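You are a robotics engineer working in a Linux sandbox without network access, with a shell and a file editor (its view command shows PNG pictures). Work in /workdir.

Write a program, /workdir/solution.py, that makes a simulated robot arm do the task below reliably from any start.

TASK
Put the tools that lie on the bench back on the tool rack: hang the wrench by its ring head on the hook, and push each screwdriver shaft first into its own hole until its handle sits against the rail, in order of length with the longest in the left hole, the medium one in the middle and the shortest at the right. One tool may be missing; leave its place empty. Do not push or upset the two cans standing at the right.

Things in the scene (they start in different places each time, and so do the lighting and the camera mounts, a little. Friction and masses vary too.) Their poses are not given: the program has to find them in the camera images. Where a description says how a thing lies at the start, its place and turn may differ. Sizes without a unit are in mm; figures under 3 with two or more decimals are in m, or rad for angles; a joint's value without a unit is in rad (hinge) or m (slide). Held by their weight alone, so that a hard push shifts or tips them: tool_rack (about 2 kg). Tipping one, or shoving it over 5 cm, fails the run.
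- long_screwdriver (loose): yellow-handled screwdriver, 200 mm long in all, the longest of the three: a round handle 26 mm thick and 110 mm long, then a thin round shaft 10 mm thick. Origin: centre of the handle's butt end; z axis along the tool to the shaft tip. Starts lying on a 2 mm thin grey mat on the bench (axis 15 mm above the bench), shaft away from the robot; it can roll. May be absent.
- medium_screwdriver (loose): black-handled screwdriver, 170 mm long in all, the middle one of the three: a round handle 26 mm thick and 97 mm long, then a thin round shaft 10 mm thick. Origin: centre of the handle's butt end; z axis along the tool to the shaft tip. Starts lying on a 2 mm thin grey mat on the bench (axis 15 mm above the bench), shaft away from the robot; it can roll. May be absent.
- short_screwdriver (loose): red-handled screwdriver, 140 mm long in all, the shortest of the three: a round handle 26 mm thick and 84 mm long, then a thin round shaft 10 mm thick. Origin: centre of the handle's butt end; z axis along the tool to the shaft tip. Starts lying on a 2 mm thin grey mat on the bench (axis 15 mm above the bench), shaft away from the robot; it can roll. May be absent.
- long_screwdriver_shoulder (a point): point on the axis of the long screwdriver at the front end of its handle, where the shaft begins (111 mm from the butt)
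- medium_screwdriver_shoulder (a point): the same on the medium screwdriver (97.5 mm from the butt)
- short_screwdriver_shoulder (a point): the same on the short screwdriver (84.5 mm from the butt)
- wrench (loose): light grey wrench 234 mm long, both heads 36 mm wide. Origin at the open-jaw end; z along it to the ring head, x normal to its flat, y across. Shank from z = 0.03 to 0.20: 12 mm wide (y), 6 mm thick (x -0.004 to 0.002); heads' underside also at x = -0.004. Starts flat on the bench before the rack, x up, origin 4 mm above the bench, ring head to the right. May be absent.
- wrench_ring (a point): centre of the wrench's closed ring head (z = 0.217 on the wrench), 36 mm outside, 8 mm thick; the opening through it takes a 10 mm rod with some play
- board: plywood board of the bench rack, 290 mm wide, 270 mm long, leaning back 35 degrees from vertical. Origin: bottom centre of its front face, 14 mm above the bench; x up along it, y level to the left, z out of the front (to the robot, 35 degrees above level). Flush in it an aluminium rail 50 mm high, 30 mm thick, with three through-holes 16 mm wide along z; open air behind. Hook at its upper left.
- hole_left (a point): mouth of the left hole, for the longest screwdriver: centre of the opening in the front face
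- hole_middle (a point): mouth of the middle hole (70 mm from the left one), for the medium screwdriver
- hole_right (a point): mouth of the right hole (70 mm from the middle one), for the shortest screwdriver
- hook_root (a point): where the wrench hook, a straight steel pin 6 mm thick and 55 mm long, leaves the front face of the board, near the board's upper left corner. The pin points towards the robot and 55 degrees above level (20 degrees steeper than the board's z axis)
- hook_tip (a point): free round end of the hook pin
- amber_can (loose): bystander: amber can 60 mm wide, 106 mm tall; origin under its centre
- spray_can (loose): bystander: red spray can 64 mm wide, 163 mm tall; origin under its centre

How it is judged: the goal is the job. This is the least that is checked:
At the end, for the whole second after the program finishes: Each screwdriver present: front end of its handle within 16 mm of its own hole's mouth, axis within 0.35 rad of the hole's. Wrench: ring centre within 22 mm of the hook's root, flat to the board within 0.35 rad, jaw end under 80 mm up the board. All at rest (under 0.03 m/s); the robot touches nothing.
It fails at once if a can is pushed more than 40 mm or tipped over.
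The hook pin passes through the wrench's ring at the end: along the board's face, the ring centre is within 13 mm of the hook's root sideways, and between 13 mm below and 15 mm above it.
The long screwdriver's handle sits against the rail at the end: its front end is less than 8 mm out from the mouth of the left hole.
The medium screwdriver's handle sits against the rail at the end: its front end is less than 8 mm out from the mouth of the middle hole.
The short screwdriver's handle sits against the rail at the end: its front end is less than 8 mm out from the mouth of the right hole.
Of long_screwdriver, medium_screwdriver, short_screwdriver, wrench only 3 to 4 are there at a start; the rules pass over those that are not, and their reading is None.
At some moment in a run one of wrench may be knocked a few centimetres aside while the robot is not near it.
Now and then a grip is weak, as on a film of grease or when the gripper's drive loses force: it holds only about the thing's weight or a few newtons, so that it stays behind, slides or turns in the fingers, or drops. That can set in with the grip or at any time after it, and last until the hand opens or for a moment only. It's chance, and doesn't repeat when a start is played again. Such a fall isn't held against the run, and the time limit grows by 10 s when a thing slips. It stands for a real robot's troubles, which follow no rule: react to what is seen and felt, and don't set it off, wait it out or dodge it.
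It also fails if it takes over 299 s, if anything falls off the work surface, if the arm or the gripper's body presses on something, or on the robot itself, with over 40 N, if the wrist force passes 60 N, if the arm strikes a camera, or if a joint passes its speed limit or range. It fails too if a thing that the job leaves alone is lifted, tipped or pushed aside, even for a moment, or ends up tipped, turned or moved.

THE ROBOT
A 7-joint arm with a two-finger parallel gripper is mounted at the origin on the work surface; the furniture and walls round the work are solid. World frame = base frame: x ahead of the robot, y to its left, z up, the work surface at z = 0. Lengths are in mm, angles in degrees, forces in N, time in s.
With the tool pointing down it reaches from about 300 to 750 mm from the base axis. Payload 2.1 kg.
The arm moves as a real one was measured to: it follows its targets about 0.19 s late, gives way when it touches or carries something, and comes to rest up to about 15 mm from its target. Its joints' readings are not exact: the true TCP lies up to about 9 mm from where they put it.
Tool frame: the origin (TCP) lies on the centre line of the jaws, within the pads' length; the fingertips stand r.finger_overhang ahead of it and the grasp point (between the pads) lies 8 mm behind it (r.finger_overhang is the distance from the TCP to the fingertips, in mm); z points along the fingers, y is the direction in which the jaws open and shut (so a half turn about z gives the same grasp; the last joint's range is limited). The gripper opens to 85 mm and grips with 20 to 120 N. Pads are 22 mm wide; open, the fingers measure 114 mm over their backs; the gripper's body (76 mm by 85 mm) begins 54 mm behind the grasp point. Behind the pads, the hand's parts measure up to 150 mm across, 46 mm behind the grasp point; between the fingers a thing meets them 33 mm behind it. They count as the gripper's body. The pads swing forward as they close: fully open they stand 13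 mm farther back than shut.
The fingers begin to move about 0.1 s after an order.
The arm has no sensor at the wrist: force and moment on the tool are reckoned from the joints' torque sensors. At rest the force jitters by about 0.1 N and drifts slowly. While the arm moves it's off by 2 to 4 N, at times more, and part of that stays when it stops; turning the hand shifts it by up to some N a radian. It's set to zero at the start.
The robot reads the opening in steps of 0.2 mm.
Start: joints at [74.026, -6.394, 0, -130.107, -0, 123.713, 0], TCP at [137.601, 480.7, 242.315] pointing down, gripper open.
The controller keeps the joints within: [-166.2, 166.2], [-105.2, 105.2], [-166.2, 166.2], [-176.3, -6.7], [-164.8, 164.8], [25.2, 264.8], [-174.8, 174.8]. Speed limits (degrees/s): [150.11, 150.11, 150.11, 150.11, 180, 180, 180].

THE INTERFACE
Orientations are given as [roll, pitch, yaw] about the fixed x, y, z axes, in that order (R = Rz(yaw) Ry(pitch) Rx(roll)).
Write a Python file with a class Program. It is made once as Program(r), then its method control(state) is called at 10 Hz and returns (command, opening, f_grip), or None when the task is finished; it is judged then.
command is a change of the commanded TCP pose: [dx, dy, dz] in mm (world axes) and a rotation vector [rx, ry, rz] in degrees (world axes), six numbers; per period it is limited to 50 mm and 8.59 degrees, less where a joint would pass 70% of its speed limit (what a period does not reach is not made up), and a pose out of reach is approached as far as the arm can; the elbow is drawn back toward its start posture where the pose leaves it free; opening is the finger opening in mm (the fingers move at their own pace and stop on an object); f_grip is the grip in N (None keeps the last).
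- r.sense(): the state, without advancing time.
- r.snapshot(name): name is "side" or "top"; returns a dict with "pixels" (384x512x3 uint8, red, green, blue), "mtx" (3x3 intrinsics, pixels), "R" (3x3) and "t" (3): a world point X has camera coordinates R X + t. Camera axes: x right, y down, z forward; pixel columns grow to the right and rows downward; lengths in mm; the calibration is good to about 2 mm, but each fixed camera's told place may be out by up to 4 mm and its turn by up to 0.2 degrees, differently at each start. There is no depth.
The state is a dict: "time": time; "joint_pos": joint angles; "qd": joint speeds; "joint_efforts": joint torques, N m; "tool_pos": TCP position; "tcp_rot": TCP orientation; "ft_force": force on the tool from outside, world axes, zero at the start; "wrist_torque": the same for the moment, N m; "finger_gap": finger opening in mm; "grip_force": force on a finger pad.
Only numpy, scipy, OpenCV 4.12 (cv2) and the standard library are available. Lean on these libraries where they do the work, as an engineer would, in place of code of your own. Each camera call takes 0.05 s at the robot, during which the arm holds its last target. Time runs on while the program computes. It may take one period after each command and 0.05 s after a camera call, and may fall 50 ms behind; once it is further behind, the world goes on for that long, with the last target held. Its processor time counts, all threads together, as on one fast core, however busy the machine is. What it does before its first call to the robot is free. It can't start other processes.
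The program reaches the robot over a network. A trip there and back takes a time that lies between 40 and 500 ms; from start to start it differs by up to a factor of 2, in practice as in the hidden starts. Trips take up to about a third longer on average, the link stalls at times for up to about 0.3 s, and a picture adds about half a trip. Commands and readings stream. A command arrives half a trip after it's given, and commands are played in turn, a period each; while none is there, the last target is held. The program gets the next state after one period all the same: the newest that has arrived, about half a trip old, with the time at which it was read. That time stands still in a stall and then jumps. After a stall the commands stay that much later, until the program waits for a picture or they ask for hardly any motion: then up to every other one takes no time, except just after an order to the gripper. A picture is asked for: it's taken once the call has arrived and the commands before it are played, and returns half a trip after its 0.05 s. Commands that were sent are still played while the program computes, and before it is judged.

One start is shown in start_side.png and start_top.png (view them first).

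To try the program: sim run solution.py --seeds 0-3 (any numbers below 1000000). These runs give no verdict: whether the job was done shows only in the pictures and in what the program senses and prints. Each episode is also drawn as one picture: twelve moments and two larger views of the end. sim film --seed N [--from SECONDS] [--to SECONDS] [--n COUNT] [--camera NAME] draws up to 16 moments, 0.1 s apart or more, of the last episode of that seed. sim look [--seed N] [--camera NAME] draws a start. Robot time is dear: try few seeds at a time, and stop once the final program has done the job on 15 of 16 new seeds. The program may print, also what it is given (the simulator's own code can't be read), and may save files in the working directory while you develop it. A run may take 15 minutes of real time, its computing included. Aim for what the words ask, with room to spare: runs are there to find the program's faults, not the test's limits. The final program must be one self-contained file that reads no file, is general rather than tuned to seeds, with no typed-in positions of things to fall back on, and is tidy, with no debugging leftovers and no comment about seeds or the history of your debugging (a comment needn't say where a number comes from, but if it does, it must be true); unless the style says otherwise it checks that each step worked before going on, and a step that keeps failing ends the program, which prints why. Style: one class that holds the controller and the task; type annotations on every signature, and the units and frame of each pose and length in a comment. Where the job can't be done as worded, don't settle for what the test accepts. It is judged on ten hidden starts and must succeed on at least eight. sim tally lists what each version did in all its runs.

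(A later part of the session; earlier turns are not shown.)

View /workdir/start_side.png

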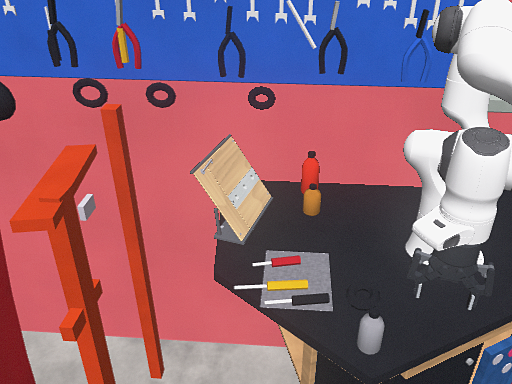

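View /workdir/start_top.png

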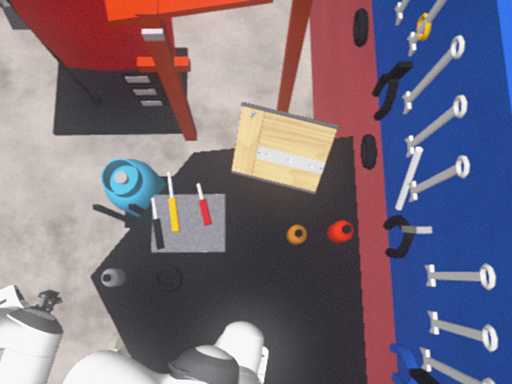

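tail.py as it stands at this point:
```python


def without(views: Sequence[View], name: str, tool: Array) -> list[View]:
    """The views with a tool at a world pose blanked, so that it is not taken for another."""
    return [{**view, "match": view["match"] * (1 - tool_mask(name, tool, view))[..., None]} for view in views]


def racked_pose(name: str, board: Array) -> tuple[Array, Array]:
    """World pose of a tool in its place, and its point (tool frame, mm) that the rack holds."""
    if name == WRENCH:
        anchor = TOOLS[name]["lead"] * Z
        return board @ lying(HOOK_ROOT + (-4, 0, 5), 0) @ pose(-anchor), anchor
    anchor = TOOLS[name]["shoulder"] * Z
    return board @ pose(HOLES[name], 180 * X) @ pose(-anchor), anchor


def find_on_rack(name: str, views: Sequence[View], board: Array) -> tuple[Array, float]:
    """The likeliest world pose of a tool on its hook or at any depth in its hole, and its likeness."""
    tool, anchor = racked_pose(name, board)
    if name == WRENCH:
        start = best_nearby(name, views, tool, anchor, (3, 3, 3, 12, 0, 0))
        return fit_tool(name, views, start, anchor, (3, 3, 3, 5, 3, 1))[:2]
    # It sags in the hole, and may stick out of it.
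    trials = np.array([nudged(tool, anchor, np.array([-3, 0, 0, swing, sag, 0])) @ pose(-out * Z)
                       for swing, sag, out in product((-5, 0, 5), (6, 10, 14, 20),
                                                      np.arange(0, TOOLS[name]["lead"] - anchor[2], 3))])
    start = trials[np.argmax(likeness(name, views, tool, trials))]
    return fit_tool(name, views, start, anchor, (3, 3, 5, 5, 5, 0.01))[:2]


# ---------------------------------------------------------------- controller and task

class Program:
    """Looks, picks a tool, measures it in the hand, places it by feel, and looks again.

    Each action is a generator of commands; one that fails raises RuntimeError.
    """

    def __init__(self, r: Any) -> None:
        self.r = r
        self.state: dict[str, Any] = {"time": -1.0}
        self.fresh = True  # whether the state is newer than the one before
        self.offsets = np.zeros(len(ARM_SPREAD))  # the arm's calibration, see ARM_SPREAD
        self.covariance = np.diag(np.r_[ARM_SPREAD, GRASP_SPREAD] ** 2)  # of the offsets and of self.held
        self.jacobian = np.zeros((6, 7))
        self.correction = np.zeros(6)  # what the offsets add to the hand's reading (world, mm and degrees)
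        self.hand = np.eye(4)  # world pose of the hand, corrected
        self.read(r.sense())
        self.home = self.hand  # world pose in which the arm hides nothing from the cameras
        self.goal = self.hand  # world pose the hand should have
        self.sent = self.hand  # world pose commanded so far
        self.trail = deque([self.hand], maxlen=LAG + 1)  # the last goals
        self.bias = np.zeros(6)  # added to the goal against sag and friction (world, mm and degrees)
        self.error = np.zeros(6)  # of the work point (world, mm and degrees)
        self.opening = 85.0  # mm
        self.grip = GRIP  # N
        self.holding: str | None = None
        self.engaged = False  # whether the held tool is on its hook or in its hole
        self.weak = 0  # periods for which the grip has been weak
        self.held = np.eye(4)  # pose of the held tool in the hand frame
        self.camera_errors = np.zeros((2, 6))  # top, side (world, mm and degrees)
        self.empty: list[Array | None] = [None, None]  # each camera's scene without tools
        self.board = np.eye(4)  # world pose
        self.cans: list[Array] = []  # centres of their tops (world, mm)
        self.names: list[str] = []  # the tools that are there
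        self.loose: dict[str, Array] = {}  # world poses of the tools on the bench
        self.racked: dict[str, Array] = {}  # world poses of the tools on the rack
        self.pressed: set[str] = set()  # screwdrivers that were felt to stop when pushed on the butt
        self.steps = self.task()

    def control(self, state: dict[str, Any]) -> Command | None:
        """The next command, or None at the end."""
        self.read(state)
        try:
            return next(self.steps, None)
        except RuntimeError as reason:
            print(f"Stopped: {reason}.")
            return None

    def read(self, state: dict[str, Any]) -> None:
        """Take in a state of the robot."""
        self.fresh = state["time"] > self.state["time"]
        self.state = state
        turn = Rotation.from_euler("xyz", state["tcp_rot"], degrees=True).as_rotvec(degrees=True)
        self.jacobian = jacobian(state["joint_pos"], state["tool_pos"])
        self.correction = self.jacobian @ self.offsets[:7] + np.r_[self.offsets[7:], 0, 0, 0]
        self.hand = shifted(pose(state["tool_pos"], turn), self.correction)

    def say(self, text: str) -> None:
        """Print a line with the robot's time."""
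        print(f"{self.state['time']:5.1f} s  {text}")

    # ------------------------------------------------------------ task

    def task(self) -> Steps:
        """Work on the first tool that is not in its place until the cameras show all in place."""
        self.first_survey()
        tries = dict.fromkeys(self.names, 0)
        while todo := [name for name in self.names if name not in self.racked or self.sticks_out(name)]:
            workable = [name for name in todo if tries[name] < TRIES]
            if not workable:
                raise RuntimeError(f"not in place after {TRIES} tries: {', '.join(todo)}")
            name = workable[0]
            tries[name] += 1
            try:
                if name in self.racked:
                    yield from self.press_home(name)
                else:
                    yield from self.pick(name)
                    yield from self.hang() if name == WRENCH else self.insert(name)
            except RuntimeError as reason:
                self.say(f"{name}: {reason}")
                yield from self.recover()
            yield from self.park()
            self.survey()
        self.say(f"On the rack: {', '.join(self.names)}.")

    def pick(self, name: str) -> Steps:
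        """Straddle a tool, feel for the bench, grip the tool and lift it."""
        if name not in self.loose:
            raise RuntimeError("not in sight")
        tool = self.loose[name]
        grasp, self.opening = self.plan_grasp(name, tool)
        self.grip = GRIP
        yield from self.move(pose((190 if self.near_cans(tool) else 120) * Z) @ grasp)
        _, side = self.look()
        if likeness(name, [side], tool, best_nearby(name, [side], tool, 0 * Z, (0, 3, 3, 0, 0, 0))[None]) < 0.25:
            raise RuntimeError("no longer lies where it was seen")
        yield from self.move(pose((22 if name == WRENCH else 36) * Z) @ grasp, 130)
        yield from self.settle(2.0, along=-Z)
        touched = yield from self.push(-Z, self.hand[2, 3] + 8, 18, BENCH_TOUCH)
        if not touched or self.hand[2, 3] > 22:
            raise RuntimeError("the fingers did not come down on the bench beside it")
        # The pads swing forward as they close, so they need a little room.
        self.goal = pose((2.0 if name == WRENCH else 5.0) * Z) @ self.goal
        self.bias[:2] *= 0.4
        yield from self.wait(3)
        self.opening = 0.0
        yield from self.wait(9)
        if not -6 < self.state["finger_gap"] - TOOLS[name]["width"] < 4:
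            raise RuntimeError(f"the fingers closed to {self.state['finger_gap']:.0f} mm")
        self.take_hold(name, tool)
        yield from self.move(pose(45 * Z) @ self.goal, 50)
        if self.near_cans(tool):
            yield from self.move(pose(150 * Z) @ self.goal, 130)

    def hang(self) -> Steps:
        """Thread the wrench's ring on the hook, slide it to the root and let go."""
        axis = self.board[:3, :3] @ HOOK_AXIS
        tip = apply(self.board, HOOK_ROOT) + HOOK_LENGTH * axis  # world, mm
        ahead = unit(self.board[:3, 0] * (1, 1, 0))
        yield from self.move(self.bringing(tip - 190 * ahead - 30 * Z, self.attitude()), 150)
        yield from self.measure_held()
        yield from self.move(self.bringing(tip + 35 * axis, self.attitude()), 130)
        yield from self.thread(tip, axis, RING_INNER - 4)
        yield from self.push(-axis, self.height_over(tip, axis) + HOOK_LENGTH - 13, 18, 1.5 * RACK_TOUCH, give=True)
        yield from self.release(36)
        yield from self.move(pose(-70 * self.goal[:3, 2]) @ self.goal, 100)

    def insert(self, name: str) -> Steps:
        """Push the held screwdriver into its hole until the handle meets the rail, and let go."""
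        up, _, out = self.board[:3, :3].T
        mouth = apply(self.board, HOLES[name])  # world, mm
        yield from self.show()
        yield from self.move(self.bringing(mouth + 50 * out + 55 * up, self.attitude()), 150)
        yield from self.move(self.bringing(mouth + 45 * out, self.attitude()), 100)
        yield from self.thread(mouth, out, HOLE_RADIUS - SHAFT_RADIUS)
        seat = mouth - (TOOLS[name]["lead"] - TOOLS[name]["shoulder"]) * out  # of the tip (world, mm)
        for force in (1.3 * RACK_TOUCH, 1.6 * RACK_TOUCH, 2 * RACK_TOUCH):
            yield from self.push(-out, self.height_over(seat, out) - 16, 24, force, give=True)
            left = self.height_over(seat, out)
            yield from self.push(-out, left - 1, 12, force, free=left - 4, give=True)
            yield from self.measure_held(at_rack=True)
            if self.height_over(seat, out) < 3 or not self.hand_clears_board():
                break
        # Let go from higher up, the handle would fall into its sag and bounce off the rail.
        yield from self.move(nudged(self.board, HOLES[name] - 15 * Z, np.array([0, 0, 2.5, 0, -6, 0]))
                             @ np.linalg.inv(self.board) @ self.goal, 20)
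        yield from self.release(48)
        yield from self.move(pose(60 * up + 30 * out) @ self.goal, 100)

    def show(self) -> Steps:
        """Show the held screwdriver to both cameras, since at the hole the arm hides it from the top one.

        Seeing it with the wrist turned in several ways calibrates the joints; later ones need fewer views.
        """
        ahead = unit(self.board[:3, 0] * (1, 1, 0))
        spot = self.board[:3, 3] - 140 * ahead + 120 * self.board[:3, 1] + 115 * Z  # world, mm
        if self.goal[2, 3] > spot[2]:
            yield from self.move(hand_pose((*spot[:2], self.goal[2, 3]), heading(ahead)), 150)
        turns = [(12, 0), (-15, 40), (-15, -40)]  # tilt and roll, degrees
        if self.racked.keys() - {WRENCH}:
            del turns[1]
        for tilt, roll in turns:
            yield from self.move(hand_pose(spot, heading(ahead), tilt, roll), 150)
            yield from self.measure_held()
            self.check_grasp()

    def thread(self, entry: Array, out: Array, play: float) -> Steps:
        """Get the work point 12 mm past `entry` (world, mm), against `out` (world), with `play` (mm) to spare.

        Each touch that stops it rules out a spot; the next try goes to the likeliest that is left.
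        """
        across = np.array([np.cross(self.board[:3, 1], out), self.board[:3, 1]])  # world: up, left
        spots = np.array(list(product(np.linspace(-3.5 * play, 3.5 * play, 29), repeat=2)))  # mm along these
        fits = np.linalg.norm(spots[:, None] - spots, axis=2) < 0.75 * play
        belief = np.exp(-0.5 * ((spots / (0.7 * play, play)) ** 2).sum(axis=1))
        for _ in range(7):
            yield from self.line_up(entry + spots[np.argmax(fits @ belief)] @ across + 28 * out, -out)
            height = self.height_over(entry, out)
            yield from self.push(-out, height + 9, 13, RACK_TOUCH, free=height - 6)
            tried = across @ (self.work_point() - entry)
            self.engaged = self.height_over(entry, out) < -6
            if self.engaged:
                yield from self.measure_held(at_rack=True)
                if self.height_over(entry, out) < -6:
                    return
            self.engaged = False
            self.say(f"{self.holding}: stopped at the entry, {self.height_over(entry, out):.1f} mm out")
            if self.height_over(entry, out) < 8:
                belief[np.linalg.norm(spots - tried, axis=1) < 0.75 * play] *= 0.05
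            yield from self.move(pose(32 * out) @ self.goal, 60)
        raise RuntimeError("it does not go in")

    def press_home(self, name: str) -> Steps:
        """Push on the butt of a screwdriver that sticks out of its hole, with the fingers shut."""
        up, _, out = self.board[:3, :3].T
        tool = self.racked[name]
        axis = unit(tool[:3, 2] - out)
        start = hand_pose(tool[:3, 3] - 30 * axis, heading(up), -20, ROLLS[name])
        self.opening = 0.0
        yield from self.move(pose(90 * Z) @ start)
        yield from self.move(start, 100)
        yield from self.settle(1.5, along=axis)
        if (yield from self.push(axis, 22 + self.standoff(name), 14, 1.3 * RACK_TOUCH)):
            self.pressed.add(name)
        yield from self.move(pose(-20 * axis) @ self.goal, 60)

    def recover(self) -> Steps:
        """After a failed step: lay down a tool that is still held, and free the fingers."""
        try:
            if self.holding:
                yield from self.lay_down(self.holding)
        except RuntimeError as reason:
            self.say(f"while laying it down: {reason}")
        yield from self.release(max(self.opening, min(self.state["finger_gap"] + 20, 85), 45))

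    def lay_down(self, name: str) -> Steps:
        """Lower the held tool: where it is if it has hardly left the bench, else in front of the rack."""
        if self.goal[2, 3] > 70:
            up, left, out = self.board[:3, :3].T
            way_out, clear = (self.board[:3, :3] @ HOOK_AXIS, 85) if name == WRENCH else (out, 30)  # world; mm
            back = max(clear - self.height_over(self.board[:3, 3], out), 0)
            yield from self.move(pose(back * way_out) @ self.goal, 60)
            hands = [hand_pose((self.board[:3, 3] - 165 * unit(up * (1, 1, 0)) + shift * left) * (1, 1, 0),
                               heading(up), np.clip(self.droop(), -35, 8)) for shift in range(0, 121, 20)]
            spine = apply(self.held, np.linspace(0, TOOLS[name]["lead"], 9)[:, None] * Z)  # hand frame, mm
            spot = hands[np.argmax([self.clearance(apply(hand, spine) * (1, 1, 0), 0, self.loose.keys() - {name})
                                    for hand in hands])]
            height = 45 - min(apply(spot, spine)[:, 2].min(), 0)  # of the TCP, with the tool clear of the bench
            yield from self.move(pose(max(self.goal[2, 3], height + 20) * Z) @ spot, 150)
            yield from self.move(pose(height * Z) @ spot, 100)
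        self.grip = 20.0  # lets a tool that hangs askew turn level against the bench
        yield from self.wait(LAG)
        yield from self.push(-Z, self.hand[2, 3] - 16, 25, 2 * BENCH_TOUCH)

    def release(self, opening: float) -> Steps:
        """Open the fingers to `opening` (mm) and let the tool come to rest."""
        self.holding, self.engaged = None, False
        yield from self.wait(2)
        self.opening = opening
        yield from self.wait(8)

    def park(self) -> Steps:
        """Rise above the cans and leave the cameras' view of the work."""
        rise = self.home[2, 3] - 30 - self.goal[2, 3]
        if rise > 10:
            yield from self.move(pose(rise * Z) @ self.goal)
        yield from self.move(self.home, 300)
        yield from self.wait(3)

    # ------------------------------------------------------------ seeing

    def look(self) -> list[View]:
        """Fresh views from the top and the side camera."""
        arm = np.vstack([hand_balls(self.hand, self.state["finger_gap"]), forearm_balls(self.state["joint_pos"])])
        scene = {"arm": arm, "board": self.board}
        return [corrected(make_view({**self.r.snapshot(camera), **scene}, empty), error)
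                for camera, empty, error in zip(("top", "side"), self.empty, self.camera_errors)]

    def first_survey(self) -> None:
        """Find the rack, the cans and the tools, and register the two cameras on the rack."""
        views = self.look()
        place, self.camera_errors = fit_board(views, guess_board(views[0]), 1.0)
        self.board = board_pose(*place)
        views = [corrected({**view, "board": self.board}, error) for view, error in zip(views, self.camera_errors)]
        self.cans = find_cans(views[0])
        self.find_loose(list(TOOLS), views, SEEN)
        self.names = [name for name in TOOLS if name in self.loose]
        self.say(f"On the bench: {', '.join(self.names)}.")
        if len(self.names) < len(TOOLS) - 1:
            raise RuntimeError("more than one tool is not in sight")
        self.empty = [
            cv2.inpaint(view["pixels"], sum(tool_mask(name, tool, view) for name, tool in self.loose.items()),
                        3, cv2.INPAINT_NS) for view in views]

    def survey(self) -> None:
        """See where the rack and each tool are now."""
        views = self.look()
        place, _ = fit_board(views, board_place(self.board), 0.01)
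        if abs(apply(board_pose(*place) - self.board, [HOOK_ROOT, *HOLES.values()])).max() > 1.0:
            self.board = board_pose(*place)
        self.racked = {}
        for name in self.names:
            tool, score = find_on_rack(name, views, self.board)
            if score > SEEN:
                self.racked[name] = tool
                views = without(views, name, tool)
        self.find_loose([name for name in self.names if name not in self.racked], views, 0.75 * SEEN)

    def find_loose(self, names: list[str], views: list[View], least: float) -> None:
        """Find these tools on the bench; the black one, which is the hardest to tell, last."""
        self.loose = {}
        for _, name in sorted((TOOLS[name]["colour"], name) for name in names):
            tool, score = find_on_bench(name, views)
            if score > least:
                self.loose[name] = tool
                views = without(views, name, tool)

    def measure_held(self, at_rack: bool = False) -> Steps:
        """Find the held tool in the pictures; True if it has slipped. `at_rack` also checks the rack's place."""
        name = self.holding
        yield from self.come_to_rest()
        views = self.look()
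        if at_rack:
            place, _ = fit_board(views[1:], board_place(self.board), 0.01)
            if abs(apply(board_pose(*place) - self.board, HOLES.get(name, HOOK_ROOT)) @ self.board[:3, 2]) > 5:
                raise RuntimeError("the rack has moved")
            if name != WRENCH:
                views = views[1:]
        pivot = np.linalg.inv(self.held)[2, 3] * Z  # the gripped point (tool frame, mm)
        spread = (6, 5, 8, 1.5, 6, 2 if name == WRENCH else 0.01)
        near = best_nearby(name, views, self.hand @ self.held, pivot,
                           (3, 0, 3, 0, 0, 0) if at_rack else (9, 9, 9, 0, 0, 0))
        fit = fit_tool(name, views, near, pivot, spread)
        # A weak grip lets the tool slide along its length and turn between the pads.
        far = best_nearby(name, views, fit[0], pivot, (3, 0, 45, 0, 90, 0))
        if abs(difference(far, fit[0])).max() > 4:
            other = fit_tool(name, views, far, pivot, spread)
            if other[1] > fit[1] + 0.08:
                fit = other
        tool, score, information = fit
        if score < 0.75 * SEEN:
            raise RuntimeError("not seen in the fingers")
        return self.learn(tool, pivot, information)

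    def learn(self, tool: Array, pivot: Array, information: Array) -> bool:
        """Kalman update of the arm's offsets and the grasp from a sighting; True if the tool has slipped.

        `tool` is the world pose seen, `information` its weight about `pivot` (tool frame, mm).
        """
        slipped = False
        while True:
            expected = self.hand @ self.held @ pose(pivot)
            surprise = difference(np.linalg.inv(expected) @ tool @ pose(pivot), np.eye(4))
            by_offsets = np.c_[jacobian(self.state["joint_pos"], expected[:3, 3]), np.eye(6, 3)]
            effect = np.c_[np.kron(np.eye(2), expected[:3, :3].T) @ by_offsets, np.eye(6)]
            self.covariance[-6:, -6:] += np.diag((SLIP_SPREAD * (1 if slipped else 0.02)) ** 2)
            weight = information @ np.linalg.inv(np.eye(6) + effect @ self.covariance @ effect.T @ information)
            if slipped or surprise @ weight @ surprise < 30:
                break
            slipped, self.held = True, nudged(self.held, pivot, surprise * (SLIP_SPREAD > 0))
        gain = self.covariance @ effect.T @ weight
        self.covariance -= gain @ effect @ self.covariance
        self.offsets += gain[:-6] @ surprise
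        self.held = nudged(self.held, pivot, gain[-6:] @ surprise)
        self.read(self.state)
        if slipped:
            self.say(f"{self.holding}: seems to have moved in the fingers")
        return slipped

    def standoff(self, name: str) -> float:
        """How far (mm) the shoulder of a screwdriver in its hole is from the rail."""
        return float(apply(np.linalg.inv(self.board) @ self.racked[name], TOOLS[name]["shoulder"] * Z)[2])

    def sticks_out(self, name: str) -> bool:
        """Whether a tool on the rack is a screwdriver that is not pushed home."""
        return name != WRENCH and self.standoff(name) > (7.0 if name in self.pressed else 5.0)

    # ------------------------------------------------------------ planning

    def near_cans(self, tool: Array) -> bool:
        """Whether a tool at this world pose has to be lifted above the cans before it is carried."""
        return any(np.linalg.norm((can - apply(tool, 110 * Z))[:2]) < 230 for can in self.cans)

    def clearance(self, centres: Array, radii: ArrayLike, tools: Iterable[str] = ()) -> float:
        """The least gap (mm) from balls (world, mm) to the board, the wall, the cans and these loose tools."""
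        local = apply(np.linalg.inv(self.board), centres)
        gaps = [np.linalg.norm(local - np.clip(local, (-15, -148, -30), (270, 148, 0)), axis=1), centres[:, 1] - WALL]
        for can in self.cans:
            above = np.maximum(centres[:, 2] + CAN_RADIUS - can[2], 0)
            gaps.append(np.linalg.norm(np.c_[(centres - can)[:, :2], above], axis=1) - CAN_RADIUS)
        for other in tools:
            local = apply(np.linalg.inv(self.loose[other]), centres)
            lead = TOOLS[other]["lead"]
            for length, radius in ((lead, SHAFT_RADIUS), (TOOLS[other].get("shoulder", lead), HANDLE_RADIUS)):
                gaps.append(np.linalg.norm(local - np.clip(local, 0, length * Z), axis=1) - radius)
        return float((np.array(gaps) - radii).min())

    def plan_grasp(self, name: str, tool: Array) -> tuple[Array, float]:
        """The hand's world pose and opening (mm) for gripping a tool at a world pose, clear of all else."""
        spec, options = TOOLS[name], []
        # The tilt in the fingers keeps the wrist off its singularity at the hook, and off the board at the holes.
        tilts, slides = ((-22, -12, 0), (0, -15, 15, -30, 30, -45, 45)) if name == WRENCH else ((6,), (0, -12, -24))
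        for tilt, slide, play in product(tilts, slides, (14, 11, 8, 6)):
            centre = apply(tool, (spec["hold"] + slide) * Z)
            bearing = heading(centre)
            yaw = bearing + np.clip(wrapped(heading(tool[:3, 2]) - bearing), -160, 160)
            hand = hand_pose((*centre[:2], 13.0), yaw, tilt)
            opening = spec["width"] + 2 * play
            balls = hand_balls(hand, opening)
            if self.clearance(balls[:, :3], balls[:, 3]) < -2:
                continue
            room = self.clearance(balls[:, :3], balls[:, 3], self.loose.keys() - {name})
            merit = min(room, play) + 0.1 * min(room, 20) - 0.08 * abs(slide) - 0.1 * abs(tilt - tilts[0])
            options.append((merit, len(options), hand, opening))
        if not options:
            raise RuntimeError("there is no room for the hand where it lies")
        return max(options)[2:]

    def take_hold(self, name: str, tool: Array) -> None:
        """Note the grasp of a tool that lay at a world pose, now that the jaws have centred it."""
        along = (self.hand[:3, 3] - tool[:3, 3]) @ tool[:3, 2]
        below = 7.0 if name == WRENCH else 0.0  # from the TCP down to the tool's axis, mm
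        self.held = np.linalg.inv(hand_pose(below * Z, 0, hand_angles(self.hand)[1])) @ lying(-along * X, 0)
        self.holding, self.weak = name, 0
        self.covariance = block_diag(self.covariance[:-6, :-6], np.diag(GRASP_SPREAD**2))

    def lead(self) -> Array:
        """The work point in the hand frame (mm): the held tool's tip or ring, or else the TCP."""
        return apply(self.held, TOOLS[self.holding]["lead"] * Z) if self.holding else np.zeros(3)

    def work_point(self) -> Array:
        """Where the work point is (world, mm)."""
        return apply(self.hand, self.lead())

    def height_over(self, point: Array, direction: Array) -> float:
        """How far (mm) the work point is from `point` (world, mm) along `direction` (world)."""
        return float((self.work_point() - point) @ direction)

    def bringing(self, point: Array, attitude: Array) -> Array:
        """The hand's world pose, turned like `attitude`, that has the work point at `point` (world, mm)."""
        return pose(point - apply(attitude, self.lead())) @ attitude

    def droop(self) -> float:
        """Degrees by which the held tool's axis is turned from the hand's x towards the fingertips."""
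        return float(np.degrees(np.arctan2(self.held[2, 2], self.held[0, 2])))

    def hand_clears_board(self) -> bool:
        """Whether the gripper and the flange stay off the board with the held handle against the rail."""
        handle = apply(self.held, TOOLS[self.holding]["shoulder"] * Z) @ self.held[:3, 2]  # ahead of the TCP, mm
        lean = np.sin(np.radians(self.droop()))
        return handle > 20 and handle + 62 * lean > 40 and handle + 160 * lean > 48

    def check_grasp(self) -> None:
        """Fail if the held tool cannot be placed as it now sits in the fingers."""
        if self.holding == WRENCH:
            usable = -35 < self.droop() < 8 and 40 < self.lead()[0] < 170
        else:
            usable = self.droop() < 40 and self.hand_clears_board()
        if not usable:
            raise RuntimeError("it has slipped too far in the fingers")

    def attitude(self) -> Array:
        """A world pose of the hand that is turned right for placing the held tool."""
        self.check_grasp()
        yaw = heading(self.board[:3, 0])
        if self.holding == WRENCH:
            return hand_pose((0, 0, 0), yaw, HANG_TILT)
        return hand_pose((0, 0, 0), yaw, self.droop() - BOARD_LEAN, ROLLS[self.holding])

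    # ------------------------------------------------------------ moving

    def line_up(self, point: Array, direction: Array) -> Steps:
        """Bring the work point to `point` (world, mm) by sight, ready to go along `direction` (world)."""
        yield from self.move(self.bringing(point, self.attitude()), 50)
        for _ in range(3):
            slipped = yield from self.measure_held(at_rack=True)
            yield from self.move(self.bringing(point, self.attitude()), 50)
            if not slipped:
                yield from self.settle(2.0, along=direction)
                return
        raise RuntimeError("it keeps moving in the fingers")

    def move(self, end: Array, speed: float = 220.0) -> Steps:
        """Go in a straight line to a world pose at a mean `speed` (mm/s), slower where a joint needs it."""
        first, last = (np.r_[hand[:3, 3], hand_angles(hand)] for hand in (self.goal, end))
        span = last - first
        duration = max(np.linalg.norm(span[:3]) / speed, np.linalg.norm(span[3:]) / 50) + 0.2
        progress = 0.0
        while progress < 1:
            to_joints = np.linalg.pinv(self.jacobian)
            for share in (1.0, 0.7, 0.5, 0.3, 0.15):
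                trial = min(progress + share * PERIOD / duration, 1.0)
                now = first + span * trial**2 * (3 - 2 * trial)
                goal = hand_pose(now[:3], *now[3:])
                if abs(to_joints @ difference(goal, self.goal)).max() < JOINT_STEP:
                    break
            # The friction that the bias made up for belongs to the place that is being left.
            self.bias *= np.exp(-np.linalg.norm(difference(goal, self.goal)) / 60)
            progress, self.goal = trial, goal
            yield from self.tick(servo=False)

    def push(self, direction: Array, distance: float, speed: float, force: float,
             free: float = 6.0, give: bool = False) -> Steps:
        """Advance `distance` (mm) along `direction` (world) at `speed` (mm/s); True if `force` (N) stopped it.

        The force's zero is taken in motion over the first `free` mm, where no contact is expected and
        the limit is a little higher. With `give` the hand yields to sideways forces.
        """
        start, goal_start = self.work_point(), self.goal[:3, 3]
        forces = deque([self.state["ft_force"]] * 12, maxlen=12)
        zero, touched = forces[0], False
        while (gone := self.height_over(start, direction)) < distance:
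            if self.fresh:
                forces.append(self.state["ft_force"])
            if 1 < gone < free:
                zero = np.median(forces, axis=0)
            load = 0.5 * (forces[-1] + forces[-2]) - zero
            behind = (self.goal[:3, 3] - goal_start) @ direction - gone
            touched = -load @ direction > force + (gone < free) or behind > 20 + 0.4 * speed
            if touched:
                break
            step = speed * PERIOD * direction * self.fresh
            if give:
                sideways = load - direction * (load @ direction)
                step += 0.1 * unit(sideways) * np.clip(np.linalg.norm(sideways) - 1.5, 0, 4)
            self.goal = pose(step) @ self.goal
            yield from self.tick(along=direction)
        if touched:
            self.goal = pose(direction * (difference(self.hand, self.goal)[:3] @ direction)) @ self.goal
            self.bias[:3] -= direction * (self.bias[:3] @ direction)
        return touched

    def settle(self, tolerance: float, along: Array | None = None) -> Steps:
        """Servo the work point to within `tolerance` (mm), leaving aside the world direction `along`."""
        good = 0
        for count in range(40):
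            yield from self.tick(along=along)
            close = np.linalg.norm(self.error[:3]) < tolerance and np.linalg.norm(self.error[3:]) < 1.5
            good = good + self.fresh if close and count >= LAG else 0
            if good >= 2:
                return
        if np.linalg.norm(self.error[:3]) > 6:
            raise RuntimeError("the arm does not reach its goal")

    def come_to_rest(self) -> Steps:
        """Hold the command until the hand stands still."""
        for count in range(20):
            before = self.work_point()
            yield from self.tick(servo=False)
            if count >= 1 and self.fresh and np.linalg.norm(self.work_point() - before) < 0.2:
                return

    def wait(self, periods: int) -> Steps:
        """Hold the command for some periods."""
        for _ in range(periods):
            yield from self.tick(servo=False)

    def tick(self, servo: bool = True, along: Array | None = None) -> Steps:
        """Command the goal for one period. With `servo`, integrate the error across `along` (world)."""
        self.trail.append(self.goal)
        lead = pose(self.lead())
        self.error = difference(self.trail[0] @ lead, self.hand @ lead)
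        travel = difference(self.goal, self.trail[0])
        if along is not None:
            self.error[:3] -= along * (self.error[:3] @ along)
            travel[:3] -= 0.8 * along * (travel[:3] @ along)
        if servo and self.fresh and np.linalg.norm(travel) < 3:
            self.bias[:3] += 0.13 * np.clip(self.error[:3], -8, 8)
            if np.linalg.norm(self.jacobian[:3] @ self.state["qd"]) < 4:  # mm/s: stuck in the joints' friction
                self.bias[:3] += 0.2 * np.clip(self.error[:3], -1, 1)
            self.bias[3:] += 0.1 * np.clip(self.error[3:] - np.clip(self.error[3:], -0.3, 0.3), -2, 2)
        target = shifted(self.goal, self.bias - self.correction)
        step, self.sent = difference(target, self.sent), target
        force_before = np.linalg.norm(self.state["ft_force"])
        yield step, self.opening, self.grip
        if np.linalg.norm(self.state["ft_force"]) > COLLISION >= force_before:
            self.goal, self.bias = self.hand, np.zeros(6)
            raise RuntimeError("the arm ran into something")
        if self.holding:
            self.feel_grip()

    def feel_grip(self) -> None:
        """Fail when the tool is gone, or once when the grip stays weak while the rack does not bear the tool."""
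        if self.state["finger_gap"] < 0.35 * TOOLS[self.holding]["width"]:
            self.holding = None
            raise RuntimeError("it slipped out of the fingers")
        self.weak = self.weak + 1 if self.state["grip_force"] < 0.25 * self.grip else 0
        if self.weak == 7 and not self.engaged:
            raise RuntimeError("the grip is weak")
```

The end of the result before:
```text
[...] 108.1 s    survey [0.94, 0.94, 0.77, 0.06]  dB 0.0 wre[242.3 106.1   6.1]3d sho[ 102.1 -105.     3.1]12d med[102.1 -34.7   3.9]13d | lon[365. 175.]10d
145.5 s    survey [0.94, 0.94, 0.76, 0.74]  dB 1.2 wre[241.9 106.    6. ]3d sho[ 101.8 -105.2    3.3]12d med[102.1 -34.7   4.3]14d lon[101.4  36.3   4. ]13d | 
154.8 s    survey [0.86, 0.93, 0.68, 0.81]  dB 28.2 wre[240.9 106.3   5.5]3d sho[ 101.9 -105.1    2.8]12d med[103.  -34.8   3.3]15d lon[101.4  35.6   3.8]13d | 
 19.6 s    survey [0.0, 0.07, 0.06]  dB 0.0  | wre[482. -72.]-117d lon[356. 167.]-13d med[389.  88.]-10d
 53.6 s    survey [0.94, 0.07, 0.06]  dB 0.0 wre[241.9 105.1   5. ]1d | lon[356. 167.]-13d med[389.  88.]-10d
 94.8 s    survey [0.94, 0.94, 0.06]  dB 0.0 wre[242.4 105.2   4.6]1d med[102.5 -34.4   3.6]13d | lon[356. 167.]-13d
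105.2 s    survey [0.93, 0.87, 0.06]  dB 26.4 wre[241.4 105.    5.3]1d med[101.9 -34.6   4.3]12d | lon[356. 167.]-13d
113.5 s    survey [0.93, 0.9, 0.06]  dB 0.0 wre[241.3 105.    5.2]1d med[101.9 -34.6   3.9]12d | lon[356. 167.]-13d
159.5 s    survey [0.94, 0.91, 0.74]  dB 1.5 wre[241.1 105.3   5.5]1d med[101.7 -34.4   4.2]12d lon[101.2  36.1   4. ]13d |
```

```bash
cd /workdir; sed -i 's/self.find_loose(list(TOOLS), views, SEEN)/self.find_loose(list(TOOLS), views, 1.2 * SEEN)/' tail.py
cat > inj.py <<'E'
class Program(Program):
    def control(s,st):
        c=super().control(st)
        if c is None: return c
        if not hasattr(s,'plan'): s.plan=dict(PLAN);s.cnt=0;s.left=0
        if s.holding in s.plan and s.plan[s.holding][0] in s.stack():
            s.cnt+=1
            if s.cnt>=s.plan[s.holding][1]:
                s.say('INJECT '+s.holding);_,_,s.op,s.left=s.plan.pop(s.holding);s.cnt=0
        if s.left: s.left-=1;return c[0],s.op,c[2]
        return c
E
cat > goi.sh <<'E'
cat head.py tail.py devtail.py inj.py > dev$1.py; echo "PLAN=$2" >> dev$1.py
sim run dev$1.py --seeds $1 > out$1.txt; grep -v FILE out$1.txt | sed 's/q \[[^]]*\]//' | grep -v 'meas.*chi [0-9]*>[0-9] droop \(-2[23]\|[56]\)'
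awk '/^seed [0-9]+:/{s=$2; sub(":","",s)} /FILE/{system("mv " $2 " data/run" s ".pkl")}' out$1.txt
E
bash goi.sh 11 "{'wrench':('thread/push',4,40,5),'medium screwdriver':('show',25,45,5)}"
bash goi.sh 12 "{'short screwdriver':('thread/push',4,45,5),'long screwdriver':('insert/push',12,45,5),'medium screwdriver':('show',25,26,2)}"
```

```text
seed 11: ran (243.29 s, 20.41 s of it while the program computed)
  peaks (forces smoothed over 0.04 s; joint_speed as a share of its limit): {'wrist_N': 8.44, 'joint_speed': 0.4}
  printed:
      0.0 s  On the bench: wrench, short screwdriver, medium screwdriver, long screwdriver.
     12.4 s  wrench: the grip is weak
     12.5 s  while laying it down: it slipped out of the fingers
     18.8 s    survey [0.0, 0.06, 0.12, 0.06]  dB 0.0  | wre[499. -23.]-114d lon[389.  72.]2d sho[398. 155.]3d med[322. 246.]6d
     42.0 s  INJECT wrench
     42.9 s  wrench: the grip is weak
     43.0 s  while laying it down: it slipped out of the fingers
     47.2 s    survey [0.19, 0.06, 0.08, 0.06]  dB 0.0  | wre[668. -84.]143d lon[389.  72.]2d sho[398. 155.]3d med[322. 246.]6d
     52.3 s  wrench: no longer lies where it was seen
     56.9 s    survey [0.19, 0.06, 0.08, 0.06]  dB 0.0  | wre[668. -84.]143d lon[389.  72.]2d sho[398. 155.]3d med[322. 246.]6d
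     62.0 s  wrench: no longer lies where it was seen
     66.6 s    survey [0.19, 0.06, 0.08, 0.06]  dB 0.0  | wre[669. -84.]143d lon[389.  73.]2d sho[398. 155.]3d med[322. 246.]6d
     71.7 s  wrench: no longer lies where it was seen
     76.3 s    survey [0.19, 0.06, 0.08, 0.06]  dB 0.0  | wre[669. -84.]143d lon[389.  72.]2d sho[398. 155.]3d med[322. 246.]6d
     81.5 s  wrench: no longer lies where it was seen
     86.2 s    survey [0.19, 0.06, 0.08, 0.06]  dB 0.0  | wre[668. -84.]143d lon[389.  72.]2d sho[398. 155.]3d med[322. 246.]6d
    116.7 s  short screwdriver: stopped at the entry, 0.6 mm out
    133.2 s    survey [0.19, 0.99, 0.08, 0.06]  dB 0.0 sho[ 102.  -105.     4.1]12d | wre[668. -84.]143d lon[389.  72.]2d med[322. 246.]6d
    146.4 s  INJECT medium screwdriver
    146.8 s  medium screwdriver: not seen in the fingers
    148.1 s  while laying it down: it slipped out of the fingers
    152.2 s    survey [0.21, 0.99, 0.07, 0.06]  dB 0.0 sho[ 101.9 -105.1    4. ]12d | wre[673. -91.]142d lon[389.  89.]-0d
    152.2 s  medium screwdriver: not in sight
    155.3 s    survey [0.21, 0.99, 0.07, 0.06]  dB 0.0 sho[ 101.9 -105.     4.1]12d | wre[672. -92.]142d lon[389.  89.]-0d
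    155.3 s  medium screwdriver: not in sight
    158.6 s    survey [0.21, 0.99, 0.07, 0.06]  dB 0.0 sho[ 101.9 -104.9    4.2]12d | wre[672. -92.]142d lon[389.  88.]-0d
    158.6 s  medium screwdriver: not in sight
    161.6 s    survey [0.21, 0.99, 0.07, 0.06]  dB 0.0 sho[ 102.  -105.     4.1]12d | wre[672. -92.]142d lon[389.  89.]-0d
    161.6 s  medium screwdriver: not in sight
    164.4 s    survey [0.21, 0.99, 0.07, 0.06]  dB 0.0 sho[ 101.9 -105.     4.1]12d | wre[673. -91.]142d lon[389.  88.]-0d
    164.4 s  medium screwdriver: not in sight
    167.4 s    survey [0.21, 0.99, 0.07, 0.06]  dB 0.0 sho[ 101.9 -105.1    4. ]12d | wre[672. -92.]142d lon[389.  89.]-0d
    184.1 s  long screwdriver: seems to have moved in the fingers
    184.1 s    meas 0.87 dtip [-4.7  1.1  0.7] chi 167>7 droop 7.5 at [-60.3  74.7  45.2] f 68
    188.2 s    meas 0.92 dtip [ 0.6  0.2 -0.4] chi 19>6 droop 7.8 at [-4.9 -2.  32.5] f 68
    192.9 s  long screwdriver: stopped at the entry, 2.0 mm out
    194.4 s    meas 0.96 dtip [0.5 0.  0. ] chi 8>4 droop 7.8 at [ 2.2  5.3 25.1] f 68
    198.3 s  long screwdriver: stopped at the entry, 1.9 mm out
    200.1 s    meas 0.95 dtip [0.3 0.  0. ] chi 2>2 droop 7.8 at [ 1.2 -0.8 24.4] f 68
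    204.2 s  long screwdriver: stopped at the entry, 1.9 mm out
    205.8 s    meas 0.96 dtip [0.2 0.  0. ] chi 2>1 droop 7.8 at [ 3.2 -2.9 24.6] f 68
    209.7 s  long screwdriver: stopped at the entry, 2.0 mm out
    211.6 s    meas 0.96 dtip [0.6 0.1 0.1] chi 4>3 droop 7.7 at [-2.9 -3.  25.3] f 68
    217.3 s    meas 0.98 dtip [0.3 0.  0. ] chi 1>1 droop 7.6 at [ -3.4   0.3 -14.7] f 68
    221.7 s    meas 0.98 dtip [ 0.3  0.  -0. ] chi 1>1 droop 7.4 at [ -4.7   0.4 -87.2] f 68
    228.1 s    survey [0.18, 0.99, 0.07, 0.97]  dB 0.0 sho[ 101.9 -105.1    3.8]12d lon[101.9  35.1   5.7]13d | wre[485.  50.]-38d med[399.   8.]25d
    240.5 s    survey [0.19, 0.98, 0.15, 0.98]  dB 1.5 sho[ 102. -105.    4.]12d lon[102.1  35.7   4.8]13d | wre[485.  50.]-39d med[399.   8.]25d
    Stopped: not in place after 6 tries: wrench, medium screwdriver.
seed 11 drawn, picture: /workdir/pics/film_32_11.png
1 run
seed 12: ran (217.66 s, 7.17 s of it while the program computed)
  peaks (forces smoothed over 0.04 s; joint_speed as a share of its limit): {'wrist_N': 13.55, 'joint_speed': 0.36}
  printed:
      0.0 s  On the bench: wrench, short screwdriver, medium screwdriver, long screwdriver.
     32.6 s    survey [0.94, 0.06, 0.08, 0.06]  dB 0.0 wre[242.1 105.8   5.4]7d | lon[378. 251.]2d sho[387. 185.]-11d med[364. 128.]-8d
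     60.3 s  INJECT short screwdriver
     61.1 s  short screwdriver: the grip is weak
     61.3 s  while laying it down: it slipped out of the fingers
     65.8 s    survey [0.94, 0.06, 0.1, 0.06]  dB 0.0 wre[242.1 105.8   5.4]7d | lon[378. 251.]2d sho[ 340. -156.]-4d med[364. 128.]-8d
    111.0 s    survey [0.94, 0.96, 0.15, 0.06]  dB 0.9 wre[241.9 105.8   5.5]7d sho[ 101.4 -104.5    3.5]12d | lon[378. 251.]2d med[364. 128.]-8d
    124.8 s  INJECT medium screwdriver
    125.4 s  medium screwdriver: it slipped out of the fingers
    129.6 s    survey [0.95, 0.96, 0.16, 0.06]  dB 0.0 wre[241.9 105.8   5.6]7d sho[ 101.5 -104.4    3.5]12d | lon[378. 251.]2d med[334. -55.]-25d
    163.3 s  medium screwdriver: seems to have moved in the fingers
    163.3 s    meas 0.83 dtip [ 5.2  0.  -5.4] chi 49>0 droop 3.7 at [  4.8   0.8 -70.3] f 28
    169.7 s    survey [0.94, 0.96, 0.78, 0.06]  dB 0.0 wre[241.9 105.9   5.6]7d sho[ 101.9 -104.4    3.7]12d med[101.7 -34.3   4.6]12d | lon[378. 251.]2d
    197.4 s  INJECT long screwdriver
    198.4 s  long screwdriver: it slipped out of the fingers
    203.0 s    survey [0.94, 0.96, 0.77, 0.82]  dB 0.0 wre[241.9 105.9   5.6]7d sho[ 101.9 -104.5    3.5]12d med[101.7 -34.3   4.4]13d lon[99.  35.6 15. ]13d | 
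    215.7 s    survey [0.95, 0.96, 0.77, 0.83]  dB 0.0 wre[241.9 105.8   5.5]7d sho[ 102.1 -104.4    3.5]12d med[101.8 -34.2   4.3]13d lon[101.5  36.2   4.2]13d | 
    215.7 s  On the rack: wrench, short screwdriver, medium screwdriver, long screwdriver.
seed 12 drawn, picture: /workdir/pics/film_33_12.png
1 run
```

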